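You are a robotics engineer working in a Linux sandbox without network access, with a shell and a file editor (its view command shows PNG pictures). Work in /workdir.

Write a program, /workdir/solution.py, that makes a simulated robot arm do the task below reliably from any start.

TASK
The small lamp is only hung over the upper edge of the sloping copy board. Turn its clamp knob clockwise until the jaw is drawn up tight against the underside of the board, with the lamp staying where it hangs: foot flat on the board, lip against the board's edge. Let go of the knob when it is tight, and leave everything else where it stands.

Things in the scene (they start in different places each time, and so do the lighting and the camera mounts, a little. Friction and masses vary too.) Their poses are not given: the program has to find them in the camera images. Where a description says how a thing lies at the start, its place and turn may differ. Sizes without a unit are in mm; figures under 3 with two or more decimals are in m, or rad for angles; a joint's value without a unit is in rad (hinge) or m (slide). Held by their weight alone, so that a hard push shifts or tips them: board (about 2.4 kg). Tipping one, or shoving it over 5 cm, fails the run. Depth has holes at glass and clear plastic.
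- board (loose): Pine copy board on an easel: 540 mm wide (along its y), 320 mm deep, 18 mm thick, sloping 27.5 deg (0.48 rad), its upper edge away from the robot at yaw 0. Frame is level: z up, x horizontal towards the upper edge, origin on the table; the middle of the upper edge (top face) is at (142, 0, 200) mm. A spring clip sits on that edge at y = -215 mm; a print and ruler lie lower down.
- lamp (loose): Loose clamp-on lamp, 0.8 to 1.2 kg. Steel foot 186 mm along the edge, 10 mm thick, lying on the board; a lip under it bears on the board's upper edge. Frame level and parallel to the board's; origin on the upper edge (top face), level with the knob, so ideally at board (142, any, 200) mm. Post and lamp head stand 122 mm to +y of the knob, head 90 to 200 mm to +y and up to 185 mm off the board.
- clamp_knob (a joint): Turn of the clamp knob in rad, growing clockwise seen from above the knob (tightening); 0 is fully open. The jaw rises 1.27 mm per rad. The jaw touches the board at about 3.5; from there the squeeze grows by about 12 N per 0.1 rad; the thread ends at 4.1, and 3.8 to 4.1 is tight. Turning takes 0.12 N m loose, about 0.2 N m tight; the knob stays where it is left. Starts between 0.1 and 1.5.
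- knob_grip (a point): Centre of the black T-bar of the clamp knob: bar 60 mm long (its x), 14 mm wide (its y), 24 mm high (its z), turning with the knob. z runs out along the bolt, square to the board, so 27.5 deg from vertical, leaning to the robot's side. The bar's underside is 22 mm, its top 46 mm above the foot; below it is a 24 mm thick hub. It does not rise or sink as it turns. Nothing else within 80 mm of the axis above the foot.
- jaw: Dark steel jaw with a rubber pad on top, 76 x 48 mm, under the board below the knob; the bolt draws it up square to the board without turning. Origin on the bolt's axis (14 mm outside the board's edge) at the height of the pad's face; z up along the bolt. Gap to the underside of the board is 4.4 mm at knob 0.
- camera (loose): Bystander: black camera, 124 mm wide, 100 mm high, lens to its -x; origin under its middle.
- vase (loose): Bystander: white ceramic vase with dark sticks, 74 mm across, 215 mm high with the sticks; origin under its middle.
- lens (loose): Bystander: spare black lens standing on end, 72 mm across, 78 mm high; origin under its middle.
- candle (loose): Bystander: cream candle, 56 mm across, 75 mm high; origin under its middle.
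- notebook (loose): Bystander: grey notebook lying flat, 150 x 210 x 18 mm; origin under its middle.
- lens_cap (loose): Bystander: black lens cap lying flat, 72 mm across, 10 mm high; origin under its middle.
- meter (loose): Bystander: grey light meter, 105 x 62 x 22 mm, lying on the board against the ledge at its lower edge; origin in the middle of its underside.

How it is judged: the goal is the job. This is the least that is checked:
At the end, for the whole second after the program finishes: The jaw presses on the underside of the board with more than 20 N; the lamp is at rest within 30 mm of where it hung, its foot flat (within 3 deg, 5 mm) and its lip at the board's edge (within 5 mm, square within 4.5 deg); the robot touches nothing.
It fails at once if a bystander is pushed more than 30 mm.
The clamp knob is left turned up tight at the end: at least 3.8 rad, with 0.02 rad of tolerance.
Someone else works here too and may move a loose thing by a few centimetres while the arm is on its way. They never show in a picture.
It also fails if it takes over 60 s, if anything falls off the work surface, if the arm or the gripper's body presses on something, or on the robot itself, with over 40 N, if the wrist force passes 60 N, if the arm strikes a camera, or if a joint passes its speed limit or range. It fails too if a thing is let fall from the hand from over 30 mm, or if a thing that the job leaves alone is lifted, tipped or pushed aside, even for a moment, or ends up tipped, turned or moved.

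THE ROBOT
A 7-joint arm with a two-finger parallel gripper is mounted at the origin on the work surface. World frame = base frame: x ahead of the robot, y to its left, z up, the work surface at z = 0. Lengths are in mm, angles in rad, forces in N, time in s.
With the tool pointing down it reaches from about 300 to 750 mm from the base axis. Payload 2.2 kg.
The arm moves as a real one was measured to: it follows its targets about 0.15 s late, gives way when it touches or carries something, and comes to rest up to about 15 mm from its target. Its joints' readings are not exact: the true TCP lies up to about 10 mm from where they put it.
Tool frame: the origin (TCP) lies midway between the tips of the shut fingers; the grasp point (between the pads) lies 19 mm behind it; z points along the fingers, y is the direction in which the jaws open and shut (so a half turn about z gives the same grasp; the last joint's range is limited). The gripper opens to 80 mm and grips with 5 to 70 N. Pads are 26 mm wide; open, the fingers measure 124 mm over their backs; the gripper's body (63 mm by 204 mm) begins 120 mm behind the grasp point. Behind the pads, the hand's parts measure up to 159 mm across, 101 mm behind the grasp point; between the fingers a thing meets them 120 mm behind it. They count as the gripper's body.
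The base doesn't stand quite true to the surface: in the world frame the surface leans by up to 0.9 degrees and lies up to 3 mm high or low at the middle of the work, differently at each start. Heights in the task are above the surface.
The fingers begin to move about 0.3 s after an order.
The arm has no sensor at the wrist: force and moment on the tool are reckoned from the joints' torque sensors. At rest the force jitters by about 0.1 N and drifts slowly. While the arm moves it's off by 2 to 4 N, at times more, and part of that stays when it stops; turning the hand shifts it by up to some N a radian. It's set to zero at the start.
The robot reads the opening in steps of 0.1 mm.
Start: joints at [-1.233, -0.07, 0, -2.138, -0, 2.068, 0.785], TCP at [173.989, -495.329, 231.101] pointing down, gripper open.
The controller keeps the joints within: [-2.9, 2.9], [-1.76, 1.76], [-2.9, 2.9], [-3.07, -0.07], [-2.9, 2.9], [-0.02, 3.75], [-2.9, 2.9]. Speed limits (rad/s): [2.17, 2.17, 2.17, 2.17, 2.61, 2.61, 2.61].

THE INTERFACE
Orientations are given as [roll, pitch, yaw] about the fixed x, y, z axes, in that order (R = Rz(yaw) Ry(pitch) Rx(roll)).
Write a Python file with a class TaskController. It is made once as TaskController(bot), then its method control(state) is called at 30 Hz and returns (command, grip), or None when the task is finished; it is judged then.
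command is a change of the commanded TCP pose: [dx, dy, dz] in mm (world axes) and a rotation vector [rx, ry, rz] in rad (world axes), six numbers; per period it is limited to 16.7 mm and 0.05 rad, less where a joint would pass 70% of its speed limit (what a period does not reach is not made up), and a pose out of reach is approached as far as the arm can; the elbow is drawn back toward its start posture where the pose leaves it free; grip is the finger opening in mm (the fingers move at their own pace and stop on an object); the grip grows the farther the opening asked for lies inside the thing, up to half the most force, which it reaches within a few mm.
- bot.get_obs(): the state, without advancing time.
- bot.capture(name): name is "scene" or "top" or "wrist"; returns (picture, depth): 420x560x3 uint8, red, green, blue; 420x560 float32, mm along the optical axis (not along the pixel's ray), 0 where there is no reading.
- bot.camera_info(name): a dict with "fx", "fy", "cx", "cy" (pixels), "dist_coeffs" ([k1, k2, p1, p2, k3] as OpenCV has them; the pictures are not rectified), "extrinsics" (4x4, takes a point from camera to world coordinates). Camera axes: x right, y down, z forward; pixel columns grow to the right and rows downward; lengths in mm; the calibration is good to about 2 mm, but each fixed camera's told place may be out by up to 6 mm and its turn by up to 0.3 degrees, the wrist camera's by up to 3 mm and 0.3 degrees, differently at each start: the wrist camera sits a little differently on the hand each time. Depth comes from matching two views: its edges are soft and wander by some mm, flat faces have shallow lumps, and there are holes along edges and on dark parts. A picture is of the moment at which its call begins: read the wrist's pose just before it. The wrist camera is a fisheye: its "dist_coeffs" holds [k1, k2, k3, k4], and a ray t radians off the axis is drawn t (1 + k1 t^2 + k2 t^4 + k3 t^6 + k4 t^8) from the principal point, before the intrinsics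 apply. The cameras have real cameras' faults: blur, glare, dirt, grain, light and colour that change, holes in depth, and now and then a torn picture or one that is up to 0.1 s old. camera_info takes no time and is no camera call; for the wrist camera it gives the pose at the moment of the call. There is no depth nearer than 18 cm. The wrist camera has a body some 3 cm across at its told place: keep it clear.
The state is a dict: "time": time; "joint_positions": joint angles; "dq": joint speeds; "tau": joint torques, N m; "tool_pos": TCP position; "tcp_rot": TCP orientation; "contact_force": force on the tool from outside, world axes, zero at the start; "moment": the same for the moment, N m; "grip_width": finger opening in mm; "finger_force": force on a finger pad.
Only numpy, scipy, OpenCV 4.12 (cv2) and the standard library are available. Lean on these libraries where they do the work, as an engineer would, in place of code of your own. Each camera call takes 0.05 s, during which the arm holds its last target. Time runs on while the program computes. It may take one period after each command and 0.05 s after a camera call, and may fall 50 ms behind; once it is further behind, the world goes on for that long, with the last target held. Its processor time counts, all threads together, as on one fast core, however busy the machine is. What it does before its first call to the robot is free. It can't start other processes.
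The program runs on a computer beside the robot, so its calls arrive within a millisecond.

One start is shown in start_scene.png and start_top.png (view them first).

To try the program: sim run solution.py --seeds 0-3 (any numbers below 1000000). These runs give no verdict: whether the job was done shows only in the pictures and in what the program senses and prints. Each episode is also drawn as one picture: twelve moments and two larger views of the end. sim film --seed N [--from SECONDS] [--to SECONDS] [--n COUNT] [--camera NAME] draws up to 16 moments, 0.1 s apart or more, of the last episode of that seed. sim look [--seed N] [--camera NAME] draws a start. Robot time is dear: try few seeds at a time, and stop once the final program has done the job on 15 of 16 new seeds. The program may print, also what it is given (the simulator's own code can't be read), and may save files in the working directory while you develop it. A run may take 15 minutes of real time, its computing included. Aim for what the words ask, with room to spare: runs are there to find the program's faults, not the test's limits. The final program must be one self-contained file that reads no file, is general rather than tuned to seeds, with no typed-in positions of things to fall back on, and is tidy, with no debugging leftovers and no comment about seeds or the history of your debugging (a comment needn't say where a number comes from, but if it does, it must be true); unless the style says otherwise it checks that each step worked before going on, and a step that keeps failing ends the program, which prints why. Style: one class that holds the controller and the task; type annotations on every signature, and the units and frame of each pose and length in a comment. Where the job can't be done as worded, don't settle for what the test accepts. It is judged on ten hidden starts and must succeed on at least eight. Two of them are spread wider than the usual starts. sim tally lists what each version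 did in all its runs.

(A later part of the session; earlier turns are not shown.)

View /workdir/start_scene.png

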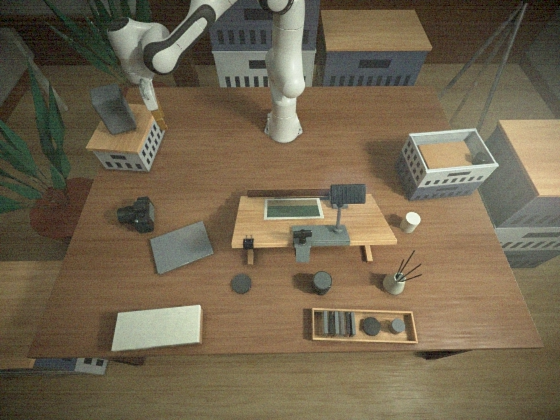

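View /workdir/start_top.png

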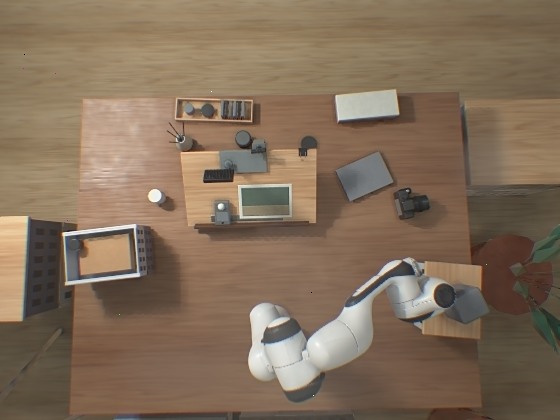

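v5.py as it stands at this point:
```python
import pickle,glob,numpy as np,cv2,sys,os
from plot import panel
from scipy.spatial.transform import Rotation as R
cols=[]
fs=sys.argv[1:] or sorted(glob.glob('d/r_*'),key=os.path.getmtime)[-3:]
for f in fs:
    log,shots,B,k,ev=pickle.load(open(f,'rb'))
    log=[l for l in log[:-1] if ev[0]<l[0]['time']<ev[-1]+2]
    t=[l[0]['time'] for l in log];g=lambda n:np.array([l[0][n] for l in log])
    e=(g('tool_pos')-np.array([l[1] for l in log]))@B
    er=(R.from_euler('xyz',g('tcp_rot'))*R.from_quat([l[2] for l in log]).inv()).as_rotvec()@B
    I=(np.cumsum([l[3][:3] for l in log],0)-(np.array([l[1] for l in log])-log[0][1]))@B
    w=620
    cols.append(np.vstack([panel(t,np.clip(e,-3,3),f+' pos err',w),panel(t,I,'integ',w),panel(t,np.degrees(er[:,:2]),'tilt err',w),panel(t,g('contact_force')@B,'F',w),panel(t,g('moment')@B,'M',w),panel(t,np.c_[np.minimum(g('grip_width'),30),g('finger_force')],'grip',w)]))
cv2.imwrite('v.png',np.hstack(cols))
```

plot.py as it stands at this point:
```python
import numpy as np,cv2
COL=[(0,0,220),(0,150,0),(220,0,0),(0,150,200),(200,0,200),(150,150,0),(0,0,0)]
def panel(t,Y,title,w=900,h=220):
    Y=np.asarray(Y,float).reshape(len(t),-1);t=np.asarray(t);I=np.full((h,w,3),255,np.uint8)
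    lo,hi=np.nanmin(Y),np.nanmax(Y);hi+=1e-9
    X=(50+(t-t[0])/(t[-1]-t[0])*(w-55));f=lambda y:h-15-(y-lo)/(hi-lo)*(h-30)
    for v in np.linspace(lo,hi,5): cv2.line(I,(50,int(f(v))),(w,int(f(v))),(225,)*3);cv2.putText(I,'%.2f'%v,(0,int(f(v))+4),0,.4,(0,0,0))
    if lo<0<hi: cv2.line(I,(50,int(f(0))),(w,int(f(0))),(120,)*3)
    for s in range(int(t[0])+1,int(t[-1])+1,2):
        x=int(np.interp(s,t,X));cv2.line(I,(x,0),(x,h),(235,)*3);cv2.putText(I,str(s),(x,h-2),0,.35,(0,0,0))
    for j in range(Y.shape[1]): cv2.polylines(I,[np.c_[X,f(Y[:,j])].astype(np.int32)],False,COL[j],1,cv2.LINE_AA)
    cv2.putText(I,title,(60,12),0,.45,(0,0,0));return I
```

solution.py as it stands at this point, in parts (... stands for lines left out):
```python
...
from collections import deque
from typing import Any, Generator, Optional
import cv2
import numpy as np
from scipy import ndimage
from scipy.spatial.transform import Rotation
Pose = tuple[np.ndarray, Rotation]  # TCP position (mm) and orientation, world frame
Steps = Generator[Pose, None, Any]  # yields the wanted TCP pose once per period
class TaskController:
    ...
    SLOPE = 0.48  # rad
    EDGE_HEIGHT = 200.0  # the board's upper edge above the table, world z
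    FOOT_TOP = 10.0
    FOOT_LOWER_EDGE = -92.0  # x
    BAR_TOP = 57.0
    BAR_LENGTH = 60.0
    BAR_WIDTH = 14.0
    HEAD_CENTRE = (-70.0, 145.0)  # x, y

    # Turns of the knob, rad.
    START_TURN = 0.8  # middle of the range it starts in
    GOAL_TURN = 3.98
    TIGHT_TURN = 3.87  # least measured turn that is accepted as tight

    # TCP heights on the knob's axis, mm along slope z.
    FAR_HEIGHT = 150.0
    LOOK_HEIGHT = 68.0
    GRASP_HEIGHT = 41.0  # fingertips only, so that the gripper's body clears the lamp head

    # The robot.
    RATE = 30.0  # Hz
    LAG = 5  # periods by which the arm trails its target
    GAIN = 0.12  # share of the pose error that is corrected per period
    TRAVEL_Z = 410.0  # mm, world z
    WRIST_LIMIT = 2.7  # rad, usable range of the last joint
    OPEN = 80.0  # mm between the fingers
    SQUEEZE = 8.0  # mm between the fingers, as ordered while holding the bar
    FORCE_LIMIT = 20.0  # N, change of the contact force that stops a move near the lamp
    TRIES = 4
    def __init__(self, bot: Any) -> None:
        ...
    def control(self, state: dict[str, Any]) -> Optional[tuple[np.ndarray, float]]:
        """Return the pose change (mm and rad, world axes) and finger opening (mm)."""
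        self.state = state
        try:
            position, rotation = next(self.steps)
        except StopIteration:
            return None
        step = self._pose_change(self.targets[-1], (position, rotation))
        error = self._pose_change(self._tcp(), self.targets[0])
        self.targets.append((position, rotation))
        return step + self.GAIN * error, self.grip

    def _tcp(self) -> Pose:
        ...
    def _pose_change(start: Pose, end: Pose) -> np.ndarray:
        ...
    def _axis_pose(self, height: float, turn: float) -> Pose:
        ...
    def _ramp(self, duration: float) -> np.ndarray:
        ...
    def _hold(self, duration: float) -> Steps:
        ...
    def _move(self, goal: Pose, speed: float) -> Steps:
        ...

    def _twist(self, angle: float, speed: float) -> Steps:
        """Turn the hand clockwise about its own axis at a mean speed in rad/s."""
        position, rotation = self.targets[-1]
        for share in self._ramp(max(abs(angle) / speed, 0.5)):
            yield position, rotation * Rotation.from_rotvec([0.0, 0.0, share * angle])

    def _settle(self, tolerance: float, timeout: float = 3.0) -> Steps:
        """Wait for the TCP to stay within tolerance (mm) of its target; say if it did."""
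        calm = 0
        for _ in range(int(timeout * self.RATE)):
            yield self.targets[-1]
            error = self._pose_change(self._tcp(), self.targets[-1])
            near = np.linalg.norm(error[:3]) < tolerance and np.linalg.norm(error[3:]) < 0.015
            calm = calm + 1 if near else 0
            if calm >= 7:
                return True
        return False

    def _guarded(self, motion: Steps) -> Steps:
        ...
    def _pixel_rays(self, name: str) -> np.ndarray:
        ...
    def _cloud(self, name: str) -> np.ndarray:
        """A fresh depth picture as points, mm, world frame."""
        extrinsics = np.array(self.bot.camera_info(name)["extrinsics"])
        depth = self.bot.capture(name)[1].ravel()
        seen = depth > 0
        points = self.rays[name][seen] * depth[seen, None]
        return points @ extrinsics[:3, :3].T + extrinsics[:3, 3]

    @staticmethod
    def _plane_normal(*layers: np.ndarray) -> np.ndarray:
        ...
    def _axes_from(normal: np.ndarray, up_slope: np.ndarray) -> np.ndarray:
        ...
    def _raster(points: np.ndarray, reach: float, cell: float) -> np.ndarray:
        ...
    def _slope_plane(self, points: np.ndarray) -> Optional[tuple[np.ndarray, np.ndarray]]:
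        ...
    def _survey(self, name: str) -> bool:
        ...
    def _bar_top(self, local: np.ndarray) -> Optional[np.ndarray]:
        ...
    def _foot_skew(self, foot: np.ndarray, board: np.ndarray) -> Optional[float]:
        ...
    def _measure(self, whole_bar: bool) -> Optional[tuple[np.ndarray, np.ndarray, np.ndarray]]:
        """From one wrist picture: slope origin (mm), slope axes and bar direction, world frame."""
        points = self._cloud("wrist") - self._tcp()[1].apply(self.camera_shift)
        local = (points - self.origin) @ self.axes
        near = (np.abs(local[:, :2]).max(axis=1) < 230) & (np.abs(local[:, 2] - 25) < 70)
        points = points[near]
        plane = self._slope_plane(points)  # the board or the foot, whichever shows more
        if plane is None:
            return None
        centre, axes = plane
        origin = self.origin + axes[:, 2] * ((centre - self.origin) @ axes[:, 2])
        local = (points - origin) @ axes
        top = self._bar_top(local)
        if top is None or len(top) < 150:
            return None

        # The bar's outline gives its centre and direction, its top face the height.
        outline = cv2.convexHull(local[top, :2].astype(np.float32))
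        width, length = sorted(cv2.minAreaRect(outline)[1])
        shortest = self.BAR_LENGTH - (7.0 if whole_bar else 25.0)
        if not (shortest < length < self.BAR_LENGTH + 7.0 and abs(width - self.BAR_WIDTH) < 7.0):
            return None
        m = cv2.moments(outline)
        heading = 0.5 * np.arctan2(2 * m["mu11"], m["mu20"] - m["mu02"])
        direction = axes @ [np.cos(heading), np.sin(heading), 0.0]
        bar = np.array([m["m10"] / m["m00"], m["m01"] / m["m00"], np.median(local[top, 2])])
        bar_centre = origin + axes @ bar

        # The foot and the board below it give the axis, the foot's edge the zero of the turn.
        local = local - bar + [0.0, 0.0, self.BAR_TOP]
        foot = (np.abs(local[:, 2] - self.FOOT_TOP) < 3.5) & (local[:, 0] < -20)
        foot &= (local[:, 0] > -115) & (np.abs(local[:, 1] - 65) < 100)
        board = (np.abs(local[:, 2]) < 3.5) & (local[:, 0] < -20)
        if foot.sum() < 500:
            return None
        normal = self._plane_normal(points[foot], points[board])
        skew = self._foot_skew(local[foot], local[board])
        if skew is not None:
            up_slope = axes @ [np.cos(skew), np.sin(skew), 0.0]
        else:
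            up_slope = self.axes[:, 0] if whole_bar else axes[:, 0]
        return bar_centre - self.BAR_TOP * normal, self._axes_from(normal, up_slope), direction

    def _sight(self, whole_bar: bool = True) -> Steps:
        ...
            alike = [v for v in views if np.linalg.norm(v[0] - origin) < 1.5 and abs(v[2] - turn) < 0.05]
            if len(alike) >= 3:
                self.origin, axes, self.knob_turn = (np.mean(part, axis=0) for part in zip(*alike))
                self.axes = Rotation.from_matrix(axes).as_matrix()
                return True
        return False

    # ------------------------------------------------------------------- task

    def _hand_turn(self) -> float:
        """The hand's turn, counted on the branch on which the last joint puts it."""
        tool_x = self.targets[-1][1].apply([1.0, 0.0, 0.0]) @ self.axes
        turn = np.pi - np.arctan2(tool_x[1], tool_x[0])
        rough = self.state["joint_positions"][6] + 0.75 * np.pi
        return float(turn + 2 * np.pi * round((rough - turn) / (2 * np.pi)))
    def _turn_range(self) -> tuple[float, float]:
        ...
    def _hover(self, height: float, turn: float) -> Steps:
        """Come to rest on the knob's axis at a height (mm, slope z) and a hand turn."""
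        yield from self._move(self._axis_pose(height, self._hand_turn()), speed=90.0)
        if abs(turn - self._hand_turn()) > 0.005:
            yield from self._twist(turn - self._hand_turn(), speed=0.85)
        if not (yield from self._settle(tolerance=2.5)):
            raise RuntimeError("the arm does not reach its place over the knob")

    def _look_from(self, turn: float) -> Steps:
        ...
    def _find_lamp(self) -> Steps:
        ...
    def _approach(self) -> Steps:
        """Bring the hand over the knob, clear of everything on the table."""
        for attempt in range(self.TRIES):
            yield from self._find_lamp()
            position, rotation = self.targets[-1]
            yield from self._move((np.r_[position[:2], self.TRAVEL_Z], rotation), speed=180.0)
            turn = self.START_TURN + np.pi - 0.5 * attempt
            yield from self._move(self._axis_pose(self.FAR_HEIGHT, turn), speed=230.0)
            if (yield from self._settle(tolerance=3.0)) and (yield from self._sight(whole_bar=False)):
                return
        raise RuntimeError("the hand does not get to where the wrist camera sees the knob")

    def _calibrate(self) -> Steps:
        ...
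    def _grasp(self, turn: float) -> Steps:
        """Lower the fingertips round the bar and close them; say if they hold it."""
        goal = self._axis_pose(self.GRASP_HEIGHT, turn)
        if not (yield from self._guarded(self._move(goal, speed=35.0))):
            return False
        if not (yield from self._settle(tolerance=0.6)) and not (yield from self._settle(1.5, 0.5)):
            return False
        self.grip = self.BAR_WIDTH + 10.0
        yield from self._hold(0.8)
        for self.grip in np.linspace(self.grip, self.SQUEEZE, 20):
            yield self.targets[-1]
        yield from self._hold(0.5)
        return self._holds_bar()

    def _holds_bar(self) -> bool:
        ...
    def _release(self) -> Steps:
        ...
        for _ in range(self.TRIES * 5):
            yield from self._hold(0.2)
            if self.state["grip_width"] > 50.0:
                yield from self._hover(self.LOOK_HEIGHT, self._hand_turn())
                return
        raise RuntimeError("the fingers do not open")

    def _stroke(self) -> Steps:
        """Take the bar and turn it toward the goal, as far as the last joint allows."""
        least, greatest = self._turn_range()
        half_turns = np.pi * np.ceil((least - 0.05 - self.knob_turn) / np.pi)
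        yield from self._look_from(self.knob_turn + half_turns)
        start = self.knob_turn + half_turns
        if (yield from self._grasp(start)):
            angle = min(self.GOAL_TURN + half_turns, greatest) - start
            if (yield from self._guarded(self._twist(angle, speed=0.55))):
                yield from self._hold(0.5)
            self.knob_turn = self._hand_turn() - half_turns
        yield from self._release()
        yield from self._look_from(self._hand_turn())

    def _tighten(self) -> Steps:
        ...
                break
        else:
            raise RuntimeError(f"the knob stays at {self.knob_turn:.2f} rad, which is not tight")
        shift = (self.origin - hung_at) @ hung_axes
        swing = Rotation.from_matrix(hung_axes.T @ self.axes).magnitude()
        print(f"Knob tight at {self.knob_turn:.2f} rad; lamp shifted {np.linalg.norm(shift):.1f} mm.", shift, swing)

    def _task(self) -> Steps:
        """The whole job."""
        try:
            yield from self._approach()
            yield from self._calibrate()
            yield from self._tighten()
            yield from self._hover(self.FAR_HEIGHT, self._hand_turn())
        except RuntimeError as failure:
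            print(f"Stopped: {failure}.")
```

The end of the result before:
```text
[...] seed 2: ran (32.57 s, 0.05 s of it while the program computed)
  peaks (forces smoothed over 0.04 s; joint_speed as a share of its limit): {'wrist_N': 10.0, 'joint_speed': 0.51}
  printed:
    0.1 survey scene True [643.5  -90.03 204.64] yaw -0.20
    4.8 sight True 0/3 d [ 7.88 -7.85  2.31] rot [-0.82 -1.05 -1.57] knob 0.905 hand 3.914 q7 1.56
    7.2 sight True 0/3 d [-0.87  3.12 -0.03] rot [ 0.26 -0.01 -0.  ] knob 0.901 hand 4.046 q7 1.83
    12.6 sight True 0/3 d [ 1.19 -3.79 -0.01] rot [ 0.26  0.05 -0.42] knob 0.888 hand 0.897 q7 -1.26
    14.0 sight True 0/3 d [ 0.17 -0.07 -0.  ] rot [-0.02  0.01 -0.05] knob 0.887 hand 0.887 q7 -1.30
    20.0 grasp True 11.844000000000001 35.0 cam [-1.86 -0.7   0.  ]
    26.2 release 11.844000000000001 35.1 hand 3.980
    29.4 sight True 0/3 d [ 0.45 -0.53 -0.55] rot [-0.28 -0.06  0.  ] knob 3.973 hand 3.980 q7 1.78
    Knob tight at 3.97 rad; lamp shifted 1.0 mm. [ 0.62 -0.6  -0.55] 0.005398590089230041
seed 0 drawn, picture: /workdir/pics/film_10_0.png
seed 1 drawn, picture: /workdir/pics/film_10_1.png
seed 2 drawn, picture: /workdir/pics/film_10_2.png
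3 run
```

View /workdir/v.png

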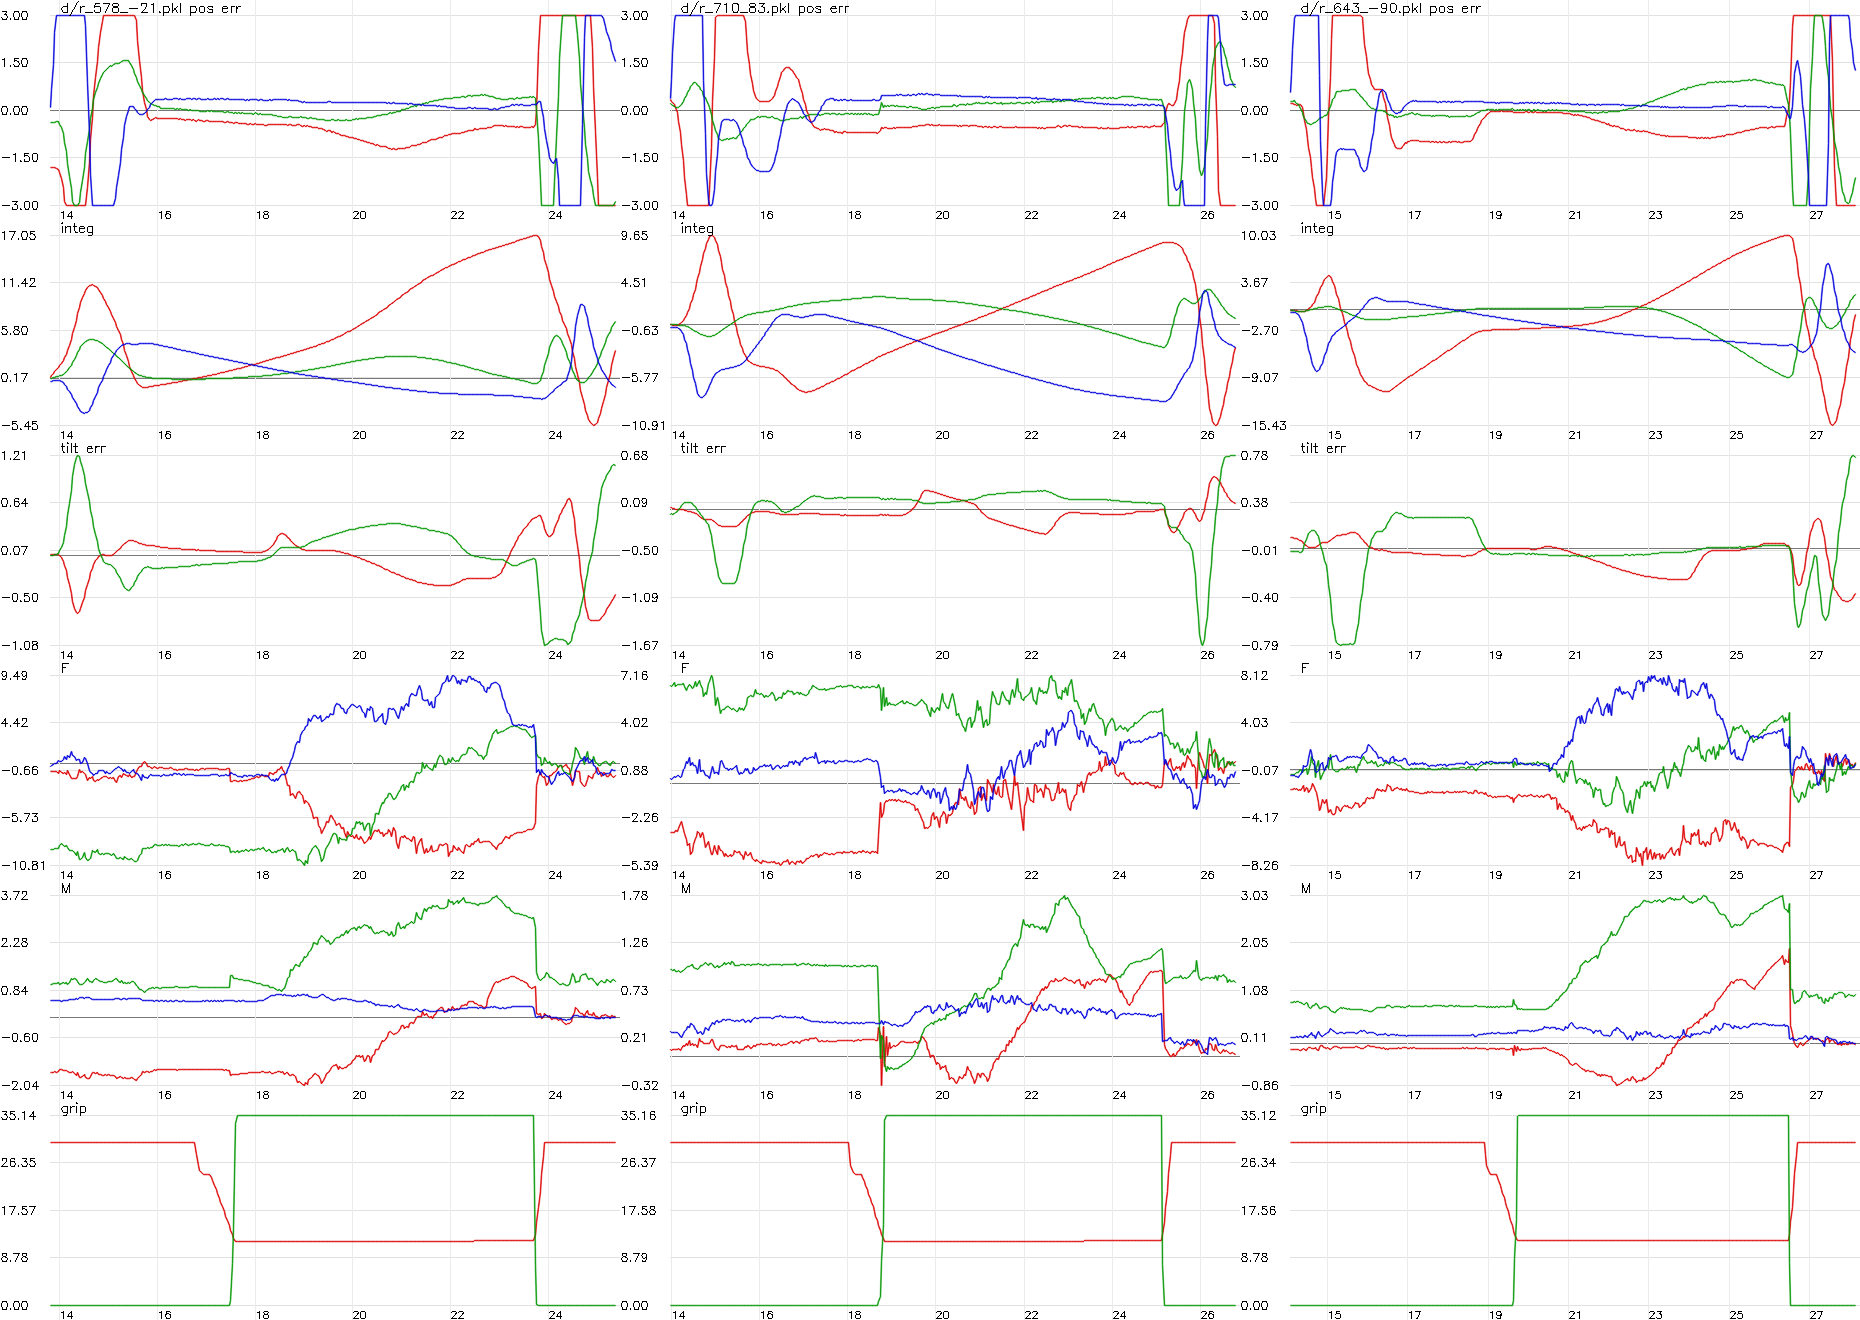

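```bash
cd /workdir; python3 - <<'E'
s=open('solution.py').read()
s=s.replace("""        self.targets.append((position, rotation))
""","""        if self.grip < self.OPEN:
            # On the bar, the knob guides the yielding arm: only the turn is corrected.
            axis = self.axes[:, 2]
            error = np.r_[np.zeros(3), axis * (error[3:] @ axis)]
        self.targets.append((position, rotation))
""")
open('solution.py','w').write(s)
E
cat solution.py wrap.py > dev.py; sim run dev.py --seeds 0-2; python3 v5.py; sed 's/GOAL_TURN = 3.98/GOAL_TURN = 4.16/' dev.py > dev2.py; sim run dev2.py --seeds 3
```

View /workdir/v.png

```text
seed 0: ran (29.95 s, 0.07 s of it while the program computed)
  peaks (forces smoothed over 0.04 s; joint_speed as a share of its limit): {'wrist_N': 9.43, 'joint_speed': 0.48}
  printed:
    0.1 survey scene True [579.08 -21.48 216.33] yaw -0.25
    5.0 sight True 0/3 d [ 7.55 -1.87 -3.48] rot [-0.37 -1.61 -0.73] knob 1.262 hand 3.929 q7 1.72
    7.9 sight True 0/3 d [-1.42  2.89 -0.31] rot [ 0.33 -0.01 -0.  ] knob 1.258 hand 4.404 q7 2.34
    12.9 sight True 0/3 d [-0.96 -2.19 -0.2 ] rot [-0.28  0.43 -1.04] knob 1.240 hand 1.244 q7 -0.57
    13.7 sight True 0/3 d [ 0.08 -0.19  0.05] rot [-0.01 -0.    0.08] knob 1.239 hand 1.246 q7 -0.59
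    17.9 grasp True 11.718 35.0 cam [-0.89 -0.79  0.  ]
    23.4 release 11.718 35.1 hand 3.980
    26.7 sight True 0/3 d [-0.23  0.5  -0.02] rot [ 0.34 -0.41 -0.  ] knob 3.973 hand 3.980 q7 2.02
    Knob tight at 3.97 rad; lamp shifted 0.4 mm. [-0.15  0.32  0.03] 0.009346483255495997
seed 1: ran (31.51 s, 0.06 s of it while the program computed)
  peaks (forces smoothed over 0.04 s; joint_speed as a share of its limit): {'wrist_N': 4.44, 'joint_speed': 0.51}
  printed:
    0.1 survey scene True [710.38  83.08 203.53] yaw 0.26
    4.9 sight True 0/3 d [ 5.37 -0.99  5.44] rot [-1.01 -0.98 -2.01] knob 1.141 hand 3.907 q7 1.27
    7.7 sight True 0/3 d [0.42 1.78 0.26] rot [0.29 0.01 0.  ] knob 1.132 hand 4.283 q7 1.71
    13.1 sight True 0/3 d [-5.28 -5.85  0.02] rot [-0.39  0.27  0.9 ] knob 1.152 hand 1.157 q7 -1.43
    13.9 sight True 0/3 d [ 0.09 -0.    0.04] rot [-0.    0.01  0.07] knob 1.155 hand 1.158 q7 -1.42
    19.1 grasp True 11.844000000000001 35.0 cam [-1.55 -3.62  0.  ]
    24.8 release 11.844000000000001 35.1 hand 3.980
    28.2 sight True 0/3 d [ 0.22 -0.2  -0.11] rot [ 0.29 -0.36 -0.  ] knob 3.972 hand 3.980 q7 1.40
    Knob tight at 3.97 rad; lamp shifted 0.4 mm. [ 0.31 -0.2  -0.07] 0.007929182034151092
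seed 2: ran (32.77 s, 0.05 s of it while the program computed)
  peaks (forces smoothed over 0.04 s; joint_speed as a share of its limit): {'wrist_N': 5.37, 'joint_speed': 0.51}
  printed:
    0.1 survey scene True [643.5  -90.03 204.64] yaw -0.20
    4.8 sight True 0/3 d [ 7.88 -7.85  2.31] rot [-0.82 -1.05 -1.57] knob 0.905 hand 3.914 q7 1.56
    7.2 sight True 0/3 d [-0.87  3.12 -0.03] rot [ 0.26 -0.01 -0.  ] knob 0.901 hand 4.046 q7 1.83
    12.6 sight True 0/3 d [ 1.19 -3.79 -0.01] rot [ 0.26  0.05 -0.42] knob 0.888 hand 0.897 q7 -1.26
    14.0 sight True 0/3 d [ 0.17 -0.07 -0.  ] rot [-0.02  0.01 -0.05] knob 0.887 hand 0.887 q7 -1.30
    20.0 grasp True 11.844000000000001 35.0 cam [-1.86 -0.7   0.  ]
    26.2 release 11.844000000000001 35.1 hand 3.980
    29.5 sight True 0/3 d [-0.38  0.31 -0.09] rot [-0.22 -0.07  0.  ] knob 3.969 hand 3.980 q7 1.77
    Knob tight at 3.97 rad; lamp shifted 0.3 mm. [-0.21  0.24 -0.09] 0.0044973596745383326
seed 0 drawn, picture: /workdir/pics/film_13_0.png
seed 1 drawn, picture: /workdir/pics/film_13_1.png
seed 2 drawn, picture: /workdir/pics/film_13_2.png
3 run
seed 3: ran (32.47 s, 0.05 s of it while the program computed)
  peaks (forces smoothed over 0.04 s; joint_speed as a share of its limit): {'wrist_N': 8.01, 'joint_speed': 0.49}
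  printed:
    0.1 survey scene True [632.45 -12.66 204.26] yaw 0.05
    5.0 sight True 0/3 d [ 4.75 -5.77  7.01] rot [-0.64 -1.35 -1.24] knob 0.643 hand 3.920 q7 1.30
    8.0 sight True 0/3 d [-1.01  2.98 -0.  ] rot [ 0.21 -0.23 -0.  ] knob 0.638 hand 3.785 q7 1.27
    13.3 sight True 0/3 d [-2.05 -1.49 -0.05] rot [-0.05  0.55  0.53] knob 0.646 hand 0.652 q7 -1.77
    14.7 sight True 0/3 d [ 0.09 -0.16 -0.05] rot [-0.03  0.01 -0.14] knob 0.647 hand 0.644 q7 -1.79
    19.0 grasp True 11.718 35.0 cam [ 0.37 -1.21  0.  ]
    25.9 release 12.222 36.1 hand 4.160
    29.2 sight True 0/3 d [0.05 0.32 0.01] rot [ 0.21 -0.4  -0.  ] knob 4.098 hand 4.160 q7 1.65
    Knob tight at 4.10 rad; lamp shifted 0.2 mm. [ 0.14  0.16 -0.04] 0.007865748193913023
seed 3 drawn, picture: /workdir/pics/film_14_3.png
1 run
```

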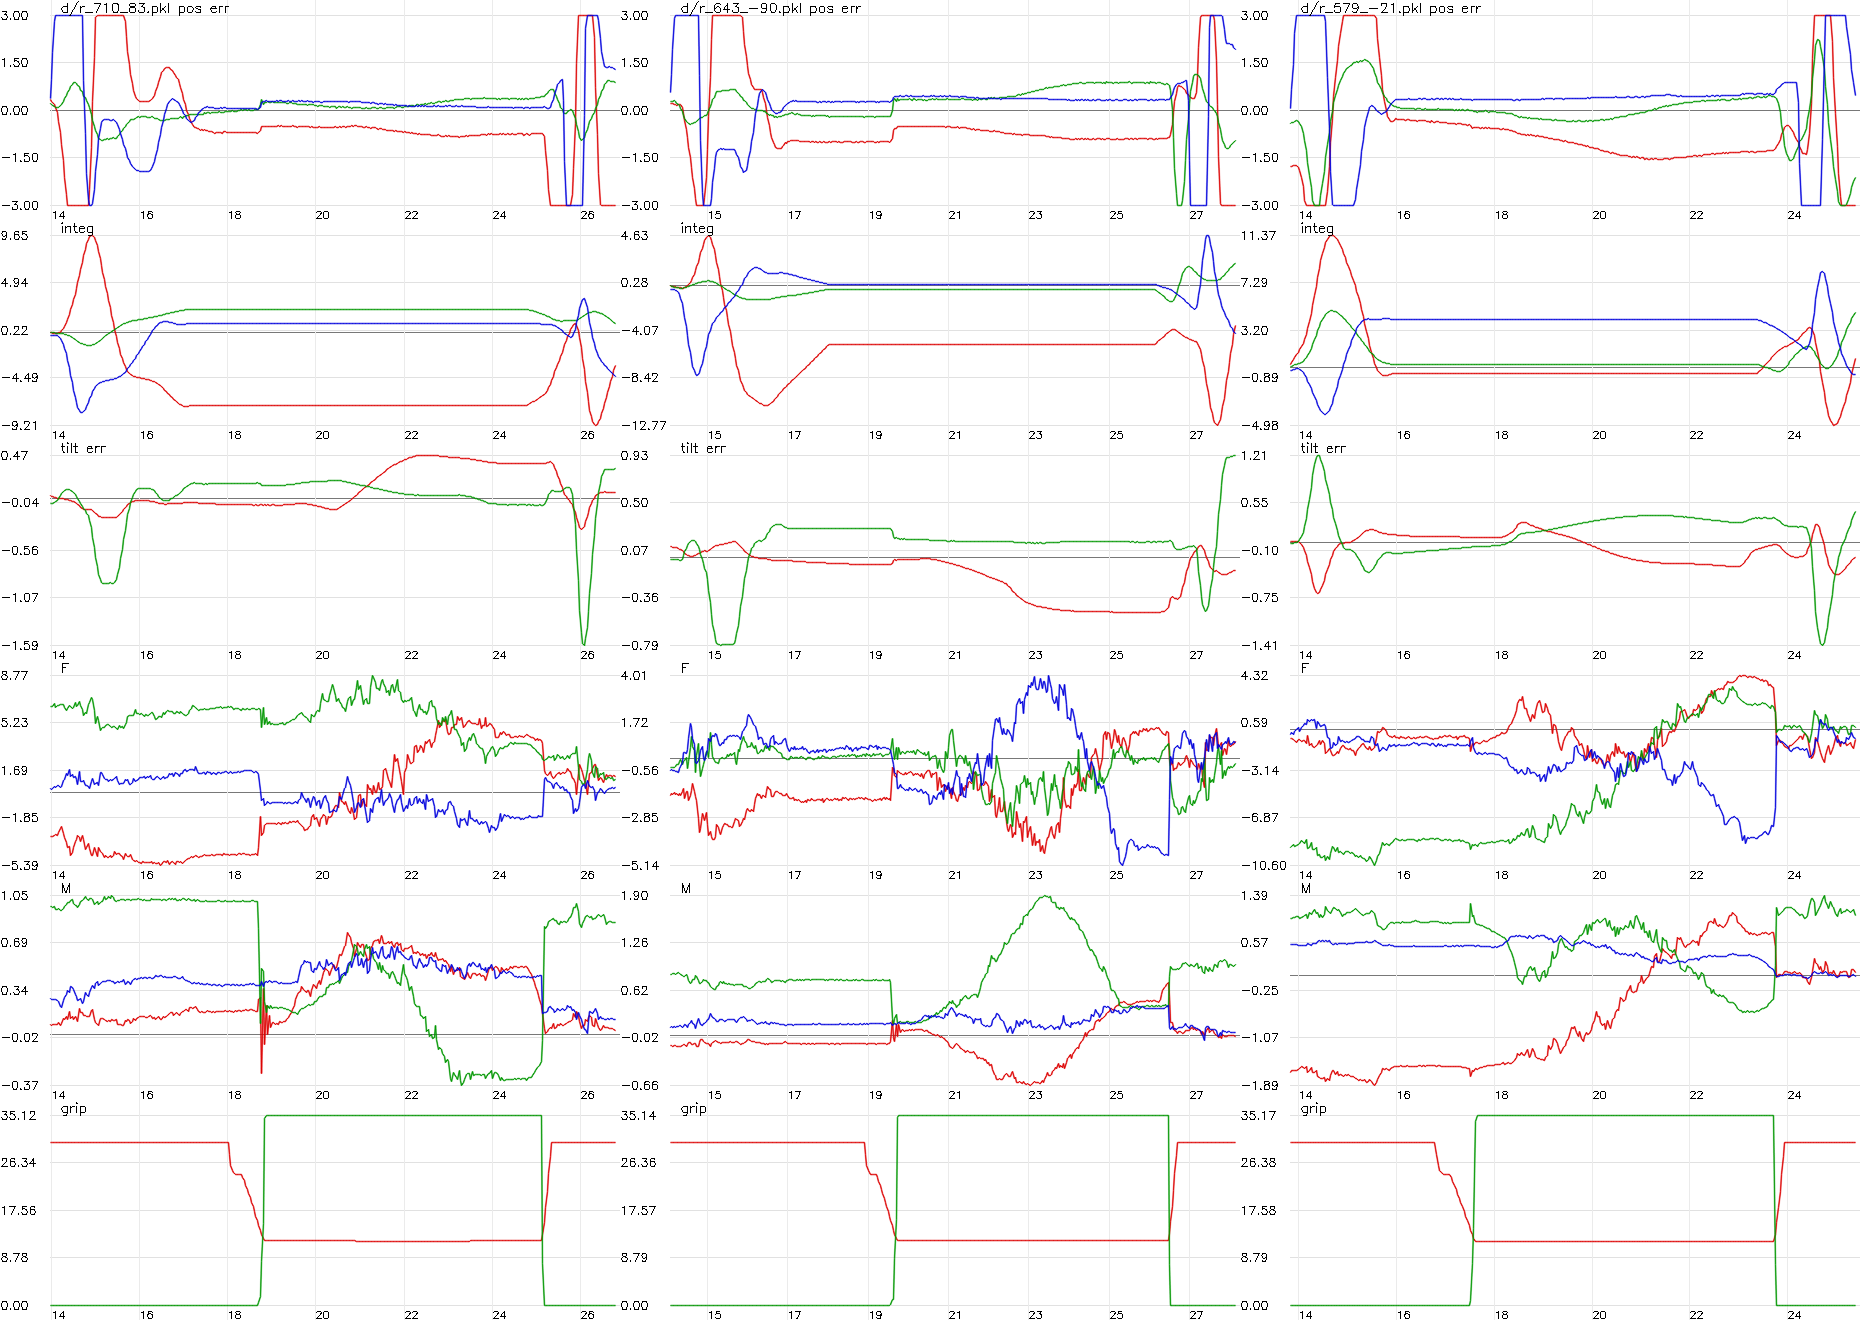

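```bash
cd /workdir; python3 - <<'E'
s=open('solution.py').read()
def rep(a,b):
    global s
    assert s.count(a)==1,a
    s=s.replace(a,b)
rep("LOOK_HEIGHT = 68.0","LOOK_HEIGHT = 74.0")
rep("if self.grip < self.OPEN:",'if state["grip_width"] < self.OPEN - 10.0:')
rep("timeout: float = 3.0","timeout: float = 5.0")
rep("self._settle(tolerance=2.5)","self._settle(tolerance=3.0)")
rep('''        points = self._cloud("wrist") - self._tcp()[1].apply(self.camera_shift)
''','''        points = self._cloud("wrist")
''')
rep('''        points = self.rays[name][seen] * depth[seen, None]
        return points @ extrinsics[:3, :3].T + extrinsics[:3, 3]
''','''        points = self.rays[name][seen] * depth[seen, None]
        if name == "wrist":
            extrinsics[:3, 3] -= self._tcp()[1].apply(self.camera_shift)
        return points @ extrinsics[:3, :3].T + extrinsics[:3, 3]
''')
rep('''    # ------------------------------------------------------------------- task
''','''    def _relief(self) -> np.ndarray:
        """Heights (mm, slope z) of the foot and the board on an x-y grid; NaN where unseen."""
        local = (self._cloud("wrist") - self.origin) @ self.axes
        local = local[np.abs(local[:, 2]) < 28]
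        grid = {"bins": (45, 80), "range": ((-180, 0), (-120, 200))}
        total = np.histogram2d(local[:, 0], local[:, 1], weights=local[:, 2], **grid)[0]
        count = np.histogram2d(local[:, 0], local[:, 1], **grid)[0]
        return total / np.where(count > 0, count, np.nan)

    def _unmoved(self, earlier: np.ndarray) -> Steps:
        """Whether the foot and the board still match an earlier relief."""
        for _ in range(3):
            changed = ndimage.binary_opening(np.abs(self._relief() - earlier) > 6.0, np.ones((2, 2)))
            yield self.targets[-1]
            if changed.sum() < 15:
                return True
        return False

    # ------------------------------------------------------------------- task
''')
rep('''        goal = self._axis_pose(self.GRASP_HEIGHT, turn)
''','''        relief = self._relief()
        goal = self._axis_pose(self.GRASP_HEIGHT, turn)
''')
rep('''        if not (yield from self._settle(tolerance=0.6)) and not (yield from self._settle(1.5, 0.5)):
            return False
''','''        centred = (yield from self._settle(0.7, timeout=3.5)) or (yield from self._settle(2.0, timeout=1.0))
        if not (centred and (yield from self._unmoved(relief))):
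            return False
''')
a=s.index("    def _stroke(");b=s.index("    def _task(")
s=s[:a]+'''    def _line_up(self) -> Steps:
        """Look at the knob with the hand wound back along the bar; return hand less knob turn."""
        least, _ = self._turn_range()
        offset = np.pi * np.ceil((least - self.knob_turn) / np.pi)
        yield from self._look_from(self.knob_turn + offset)
        return offset

    def _stroke(self, offset: float) -> Steps:
        """Take the bar and turn it toward the goal, as far as the last joint allows."""
        if (yield from self._grasp(self.knob_turn + offset)):
            end = min(self.GOAL_TURN + offset, self._turn_range()[1])
            yield from self._guarded(self._twist(end - self._hand_turn(), speed=0.55))
            yield from self._hold(0.5)
            if not self._holds_bar():
                raise RuntimeError("the bar slipped from the fingers, so its turn is unknown")
            self.knob_turn = self._hand_turn() - offset
        yield from self._release()

    def _tighten(self) -> Steps:
        """Turn the knob until it is seen to be tight, and check that the lamp stayed put."""
        offset = yield from self._line_up()
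        for _ in range(self.TRIES):
            hung_at, hung_axes = self.origin, self.axes
            turn_before = self.knob_turn
            yield from self._stroke(offset)
            turned = self.knob_turn != turn_before
            offset = yield from self._line_up()
            shift = np.linalg.norm(self.origin - hung_at)
            swing = Rotation.from_matrix(hung_axes.T @ self.axes).magnitude()
            report = f"knob at {self.knob_turn:.2f} rad, lamp moved {shift:.1f} mm and {swing:.3f} rad"
            if self.knob_turn >= self.TIGHT_TURN:
                if shift > self.MOST_SHIFT or swing > self.MOST_SWING:
                    raise RuntimeError(f"the lamp did not stay where it hung: {report}")
                print(f"Tight: {report}.")
                return
        raise RuntimeError(f"the knob does not get tight: {report}")

'''+s[b:]
rep('''            turn_before = self.knob_turn
''','')
rep('''            turned = self.knob_turn != turn_before
''','')
rep('''
    # TCP heights''','''
    # The most the lamp may be seen to move while it is tightened.
    MOST_SHIFT = 5.0  # mm
    MOST_SWING = 0.05  # rad

    # TCP heights''')
rep('''            yield from self._hover(self.FAR_HEIGHT, self._hand_turn())
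        except RuntimeError as failure:
            print(f"Stopped: {failure}.")
''','''            yield from self._hover(self.FAR_HEIGHT, self._hand_turn())
        except RuntimeError as failure:
            print(f"Stopped: {failure}.")
            self.grip = self.OPEN
            yield from self._hold(1.0)
''')
open('solution.py','w').write(s)
E
cat >> wrap.py <<'E'
    def _unmoved(s,e):
        d=np.abs(s._relief()-e); s.say('relief common',np.isfinite(d).sum(),'raw',(d>6).sum(),'opened',ndimage.binary_opening(d>6,np.ones((2,2))).sum())
        return (yield from super()._unmoved(e))
E
cat solution.py wrap.py > dev.py; sim run dev.py --seeds 4-9
```

```text
seed 4: ran (37.73 s, 0.07 s of it while the program computed)
  peaks (forces smoothed over 0.04 s; joint_speed as a share of its limit): {'wrist_N': 6.09, 'joint_speed': 0.51}
  printed:
    0.1 survey scene True [ 691.23 -138.29  214.74] yaw -0.25
    5.0 sight True 0/3 d [10.38 -2.69 -6.21] rot [-0.27 -1.51 -0.56] knob 1.340 hand 3.932 q7 1.63
    7.9 sight True 0/3 d [-1.33  1.74 -0.01] rot [0.39 0.06 0.  ] knob 1.333 hand 4.481 q7 2.24
    13.3 sight True 0/3 d [-3.13 -0.18  0.07] rot [-0.44  0.3   1.55] knob 1.359 hand 1.367 q7 -0.90
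    14.6 sight True 0/3 d [-0.13  0.11 -0.01] rot [ 0.02 -0.    0.04] knob 1.362 hand 1.359 q7 -0.89
    19.4 relief common 1869 raw 3 opened 0
    21.5 grasp True 11.844000000000001 35.0 cam [ 0.28 -1.54  0.  ]
    26.8 release 11.844000000000001 35.1 hand 3.980
    34.5 sight True 0/3 d [ 0.04 -0.   -0.09] rot [ 0.17  0.05 -0.33] knob 3.959 hand 0.833 q7 -1.43
    Tight: knob at 3.96 rad, lamp moved 0.1 mm and 0.007 rad.
seed 5: ran (38.63 s, 0.06 s of it while the program computed)
  peaks (forces smoothed over 0.04 s; joint_speed as a share of its limit): {'wrist_N': 3.7, 'joint_speed': 0.51}
  printed:
    0.1 survey scene True [701.73 -70.97 207.09] yaw -0.10
    5.2 sight True 0/3 d [ 7.82 -4.33  1.14] rot [-0.61 -1.43 -1.17] knob 1.035 hand 3.921 q7 1.53
    8.1 sight True 0/3 d [-1.89  2.13  0.03] rot [0.31 0.04 0.  ] knob 1.025 hand 4.176 q7 1.85
    13.4 sight True 0/3 d [-3.51  3.25 -0.05] rot [-0.06  0.31 -0.75] knob 1.011 hand 1.022 q7 -1.30
    14.8 sight True 0/3 d [0.03 0.1  0.09] rot [ 0.02 -0.01  0.01] knob 1.015 hand 1.012 q7 -1.29
    19.6 relief common 2092 raw 4 opened 0
    21.7 grasp True 11.844000000000001 35.0 cam [ 2.3  -0.67  0.  ]
    27.6 release 11.844000000000001 35.1 hand 3.980
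    35.4 sight True 0/3 d [-0.1   0.01 -0.11] rot [0.11 0.12 0.01] knob 3.967 hand 0.839 q7 -1.47
    Tight: knob at 3.97 rad, lamp moved 0.2 mm and 0.003 rad.
seed 6: ran (37.65 s, 0.07 s of it while the program computed)
  peaks (forces smoothed over 0.04 s; joint_speed as a share of its limit): {'wrist_N': 7.03, 'joint_speed': 0.54}
  printed:
    0.1 survey scene True [697.75 -47.8  215.39] yaw -0.06
    5.2 sight True 0/3 d [-4.35 -8.09  3.48] rot [-0.81 -0.91 -1.62] knob 0.166 hand 3.913 q7 1.50
    8.2 sight True 0/4 d [-1.96  3.76  0.02] rot [ 1.85 -1.05 -0.02] knob 0.162 hand 3.307 q7 0.97
    13.6 sight True 0/3 d [-1.02 -3.15  0.18] rot [-1.95  0.98  0.46] knob 0.164 hand 0.174 q7 -2.24
    14.9 sight True 0/3 d [ 0.17  0.54 -0.12] rot [ 0.07 -0.06  0.29] knob 0.171 hand 0.169 q7 -2.15
    17.6 relief common 2023 raw 8 opened 0
    19.7 grasp True 11.718 35.0 cam [ 0.23 -1.64  0.  ]
    27.1 release 11.718 35.1 hand 3.980
    34.4 sight True 0/3 d [-0.03 -0.37 -0.07] rot [ 0.12  0.5  -0.3 ] knob 3.966 hand 0.833 q7 -1.51
    Tight: knob at 3.97 rad, lamp moved 0.4 mm and 0.010 rad.
seed 7: ran (39.86 s, 0.06 s of it while the program computed)
  peaks (forces smoothed over 0.04 s; joint_speed as a share of its limit): {'wrist_N': 9.36, 'joint_speed': 0.51}
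  printed:
    0.1 survey scene True [621.23 149.55 212.61] yaw -0.13
    5.5 sight True 0/3 d [14.01 -3.18 -0.82] rot [ 0.06 -1.34  0.11] knob 0.557 hand 3.944 q7 2.02
    8.3 sight True 0/3 d [-3.03  2.96 -0.12] rot [ 0.25 -0.1  -0.  ] knob 0.553 hand 3.699 q7 1.98
    13.8 sight True 0/3 d [-1.58 -3.31  0.06] rot [ 0.06  0.06 -1.83] knob 0.520 hand 0.525 q7 -1.09
    15.1 sight True 0/3 d [-0.   -0.06  0.01] rot [-0.01  0.01 -0.19] knob 0.518 hand 0.516 q7 -1.10
    19.9 relief common 2161 raw 9 opened 0
    22.0 grasp True 11.718 35.0 cam [-0.21 -1.82  0.  ]
    28.8 release 11.844000000000001 35.1 hand 3.980
    36.6 sight True 0/3 d [ 0.12 -0.04 -0.24] rot [-0.08  0.01  0.27] knob 3.974 hand 0.843 q7 -0.78
    Tight: knob at 3.97 rad, lamp moved 0.3 mm and 0.005 rad.
seed 8: ran (36.26 s, 0.06 s of it while the program computed)
  peaks (forces smoothed over 0.04 s; joint_speed as a share of its limit): {'wrist_N': 8.0, 'joint_speed': 0.51}
  printed:
    0.1 survey scene True [673.43 185.17 205.62] yaw 0.15
    5.2 sight True 0/3 d [2.41 1.44 6.82] rot [-0.38 -0.94 -0.77] knob 0.425 hand 3.928 q7 1.68
    7.9 sight True 0/3 d [-1.71  3.27  0.16] rot [ 0.69 -0.27 -0.  ] knob 0.424 hand 3.567 q7 1.47
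    13.3 sight True 0/3 d [-0.54 -4.88  0.08] rot [-0.18  0.33  0.72] knob 0.436 hand 0.438 q7 -1.68
    14.1 sight True 0/3 d [ 0.04  0.12 -0.04] rot [-0.01 -0.01 -0.18] knob 0.433 hand 0.435 q7 -1.68
    16.6 relief common 2110 raw 12 opened 0
    18.7 grasp True 11.718 35.0 cam [-0.78 -2.33  0.  ]
    25.7 release 11.844000000000001 35.1 hand 3.980
    33.0 sight True 0/3 d [-0.14 -0.16 -0.09] rot [0.04 0.16 0.07] knob 3.966 hand 0.840 q7 -1.29
    Tight: knob at 3.97 rad, lamp moved 0.2 mm and 0.003 rad.
seed 9: ran (38.89 s, 0.06 s of it while the program computed)
  peaks (forces smoothed over 0.04 s; joint_speed as a share of its limit): {'wrist_N': 9.9, 'joint_speed': 0.52}
  printed:
    0.1 survey scene True [705.37 -70.02 209.95] yaw 0.16
    5.2 sight True 0/3 d [  0.72 -13.18   1.09] rot [-1.5  -0.44 -2.94] knob 0.737 hand 3.890 q7 1.10
    7.5 sight True 0/3 d [-0.15  2.34 -0.22] rot [ 0.12 -0.11 -0.  ] knob 0.733 hand 3.879 q7 1.13
    12.9 sight True 0/3 d [-1.15  0.99  0.01] rot [0.36 0.32 2.81] knob 0.778 hand 0.786 q7 -2.03
    14.5 sight True 0/3 d [ 0.18  0.03 -0.01] rot [ 0.01  0.01 -0.06] knob 0.782 hand 0.777 q7 -2.05
    19.3 relief common 2188 raw 16 opened 0
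    21.4 grasp True 11.718 35.0 cam [ 0.76 -0.02  0.  ]
    27.8 release 11.718 35.1 hand 3.980
    35.6 sight True 0/3 d [ 0.06 -0.34 -0.17] rot [-0.05 -0.03 -0.19] knob 3.971 hand 0.835 q7 -1.99
    Tight: knob at 3.97 rad, lamp moved 0.4 mm and 0.003 rad.
seed 4 drawn, picture: /workdir/pics/film_20_4.png
seed 5 drawn, picture: /workdir/pics/film_20_5.png
seed 6 drawn, picture: /workdir/pics/film_20_6.png
seed 7 drawn, picture: /workdir/pics/film_20_7.png
seed 8 drawn, picture: /workdir/pics/film_20_8.png
seed 9 drawn, picture: /workdir/pics/film_20_9.png
6 run
```

View /workdir/pics/film_20_7.png

```bash
cd /workdir; cat > v6.py <<'E'
import pickle,glob,os,numpy as np,cv2
from scipy.spatial.transform import Rotation as R
from plot import panel
P=[]
for f in sorted(glob.glob('d/r_*'),key=os.path.getmtime)[-6:]:
    log,shots,B,k,ev=pickle.load(open(f,'rb'))
    L=[l for l in log if l[0]['finger_force']>20]
    g=lambda n:np.array([l[0][n] for l in L])
    x=R.from_euler('xyz',g('tcp_rot')).apply([1,0,0])@B
    th=np.unwrap(np.pi-np.arctan2(x[:,1],x[:,0]));th-=2*np.pi*np.round(th[0]/2/np.pi)
    m=np.r_[True,np.diff(np.maximum.accumulate(th))>1e-3]
    P.append(panel(np.degrees(th[m])/10,(g('contact_force')@B)[m],f+' F vs turn/10deg'))
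    h=(np.array([l[0]['tool_pos'] for l in log])-k)@B
    print(f,'min tcp height',h[np.hypot(h[:,0],h[:,1])<30,2].min().round(1),'q7',[fn([l[0]['joint_positions'][6] for l in log]).round(2) for fn in (np.min,np.max)])
cv2.imwrite('v.png',np.hstack([np.vstack(P[:3]),np.vstack(P[3:])]))
E
python3 v6.py
```

View /workdir/v.png

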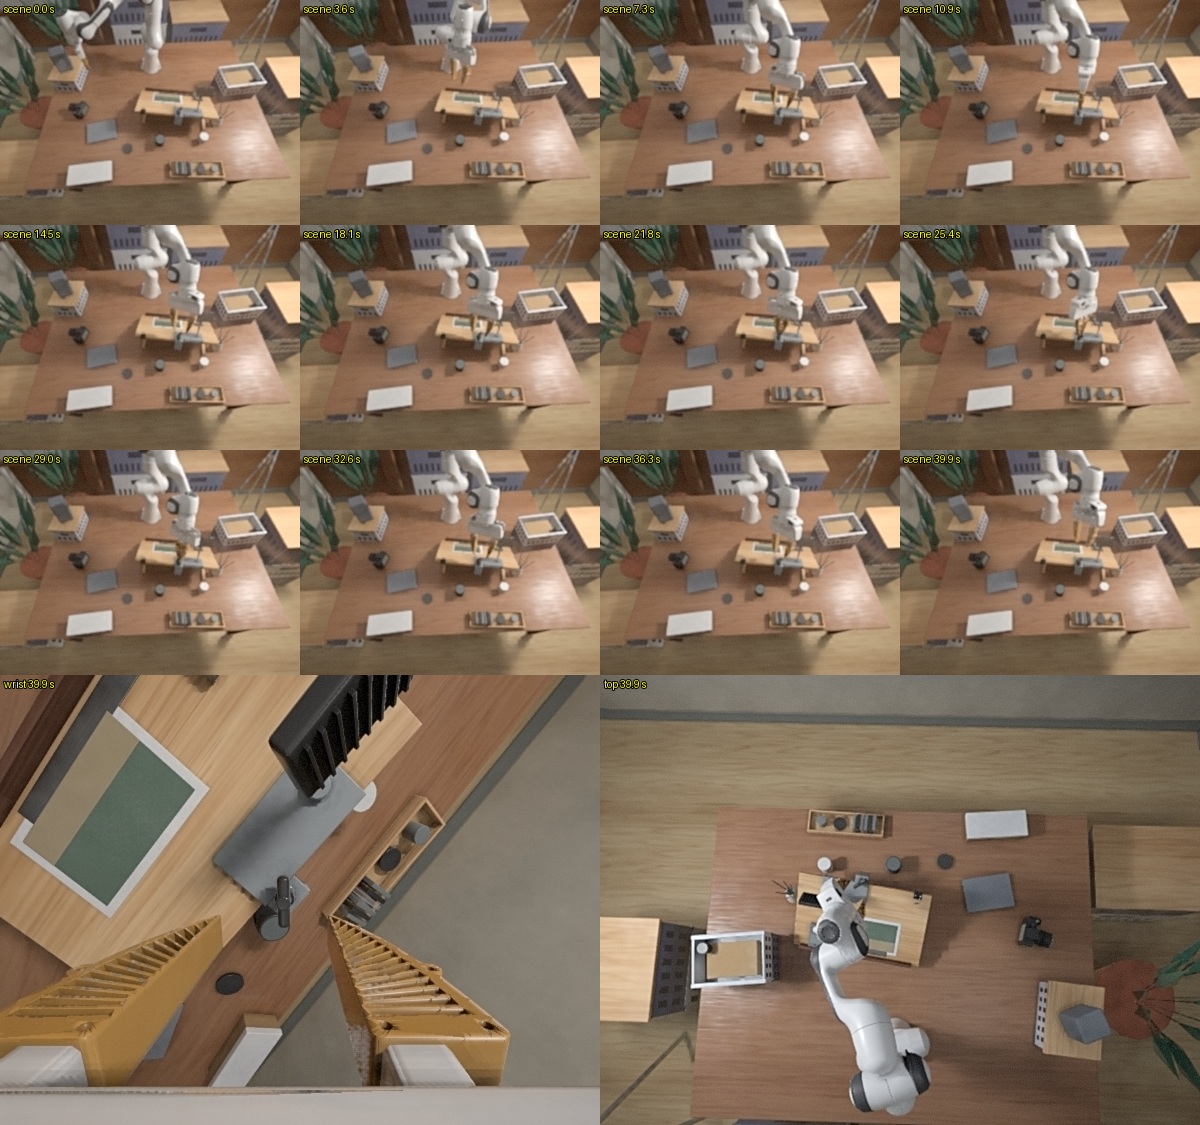

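```text
d/r_691_-138.pkl min tcp height 38.6 q7 [np.float64(-1.43), np.float64(2.31)]
d/r_701_-70.pkl min tcp height 38.4 q7 [np.float64(-1.49), np.float64(1.89)]
d/r_697_-47.pkl min tcp height 38.2 q7 [np.float64(-2.26), np.float64(1.65)]
d/r_621_149.pkl min tcp height 37.5 q7 [np.float64(-1.11), np.float64(2.38)]
d/r_673_185.pkl min tcp height 37.9 q7 [np.float64(-1.7), np.float64(1.86)]
d/r_705_-70.pkl min tcp height 38.1 q7 [np.float64(-2.05), np.float64(1.16)]
```

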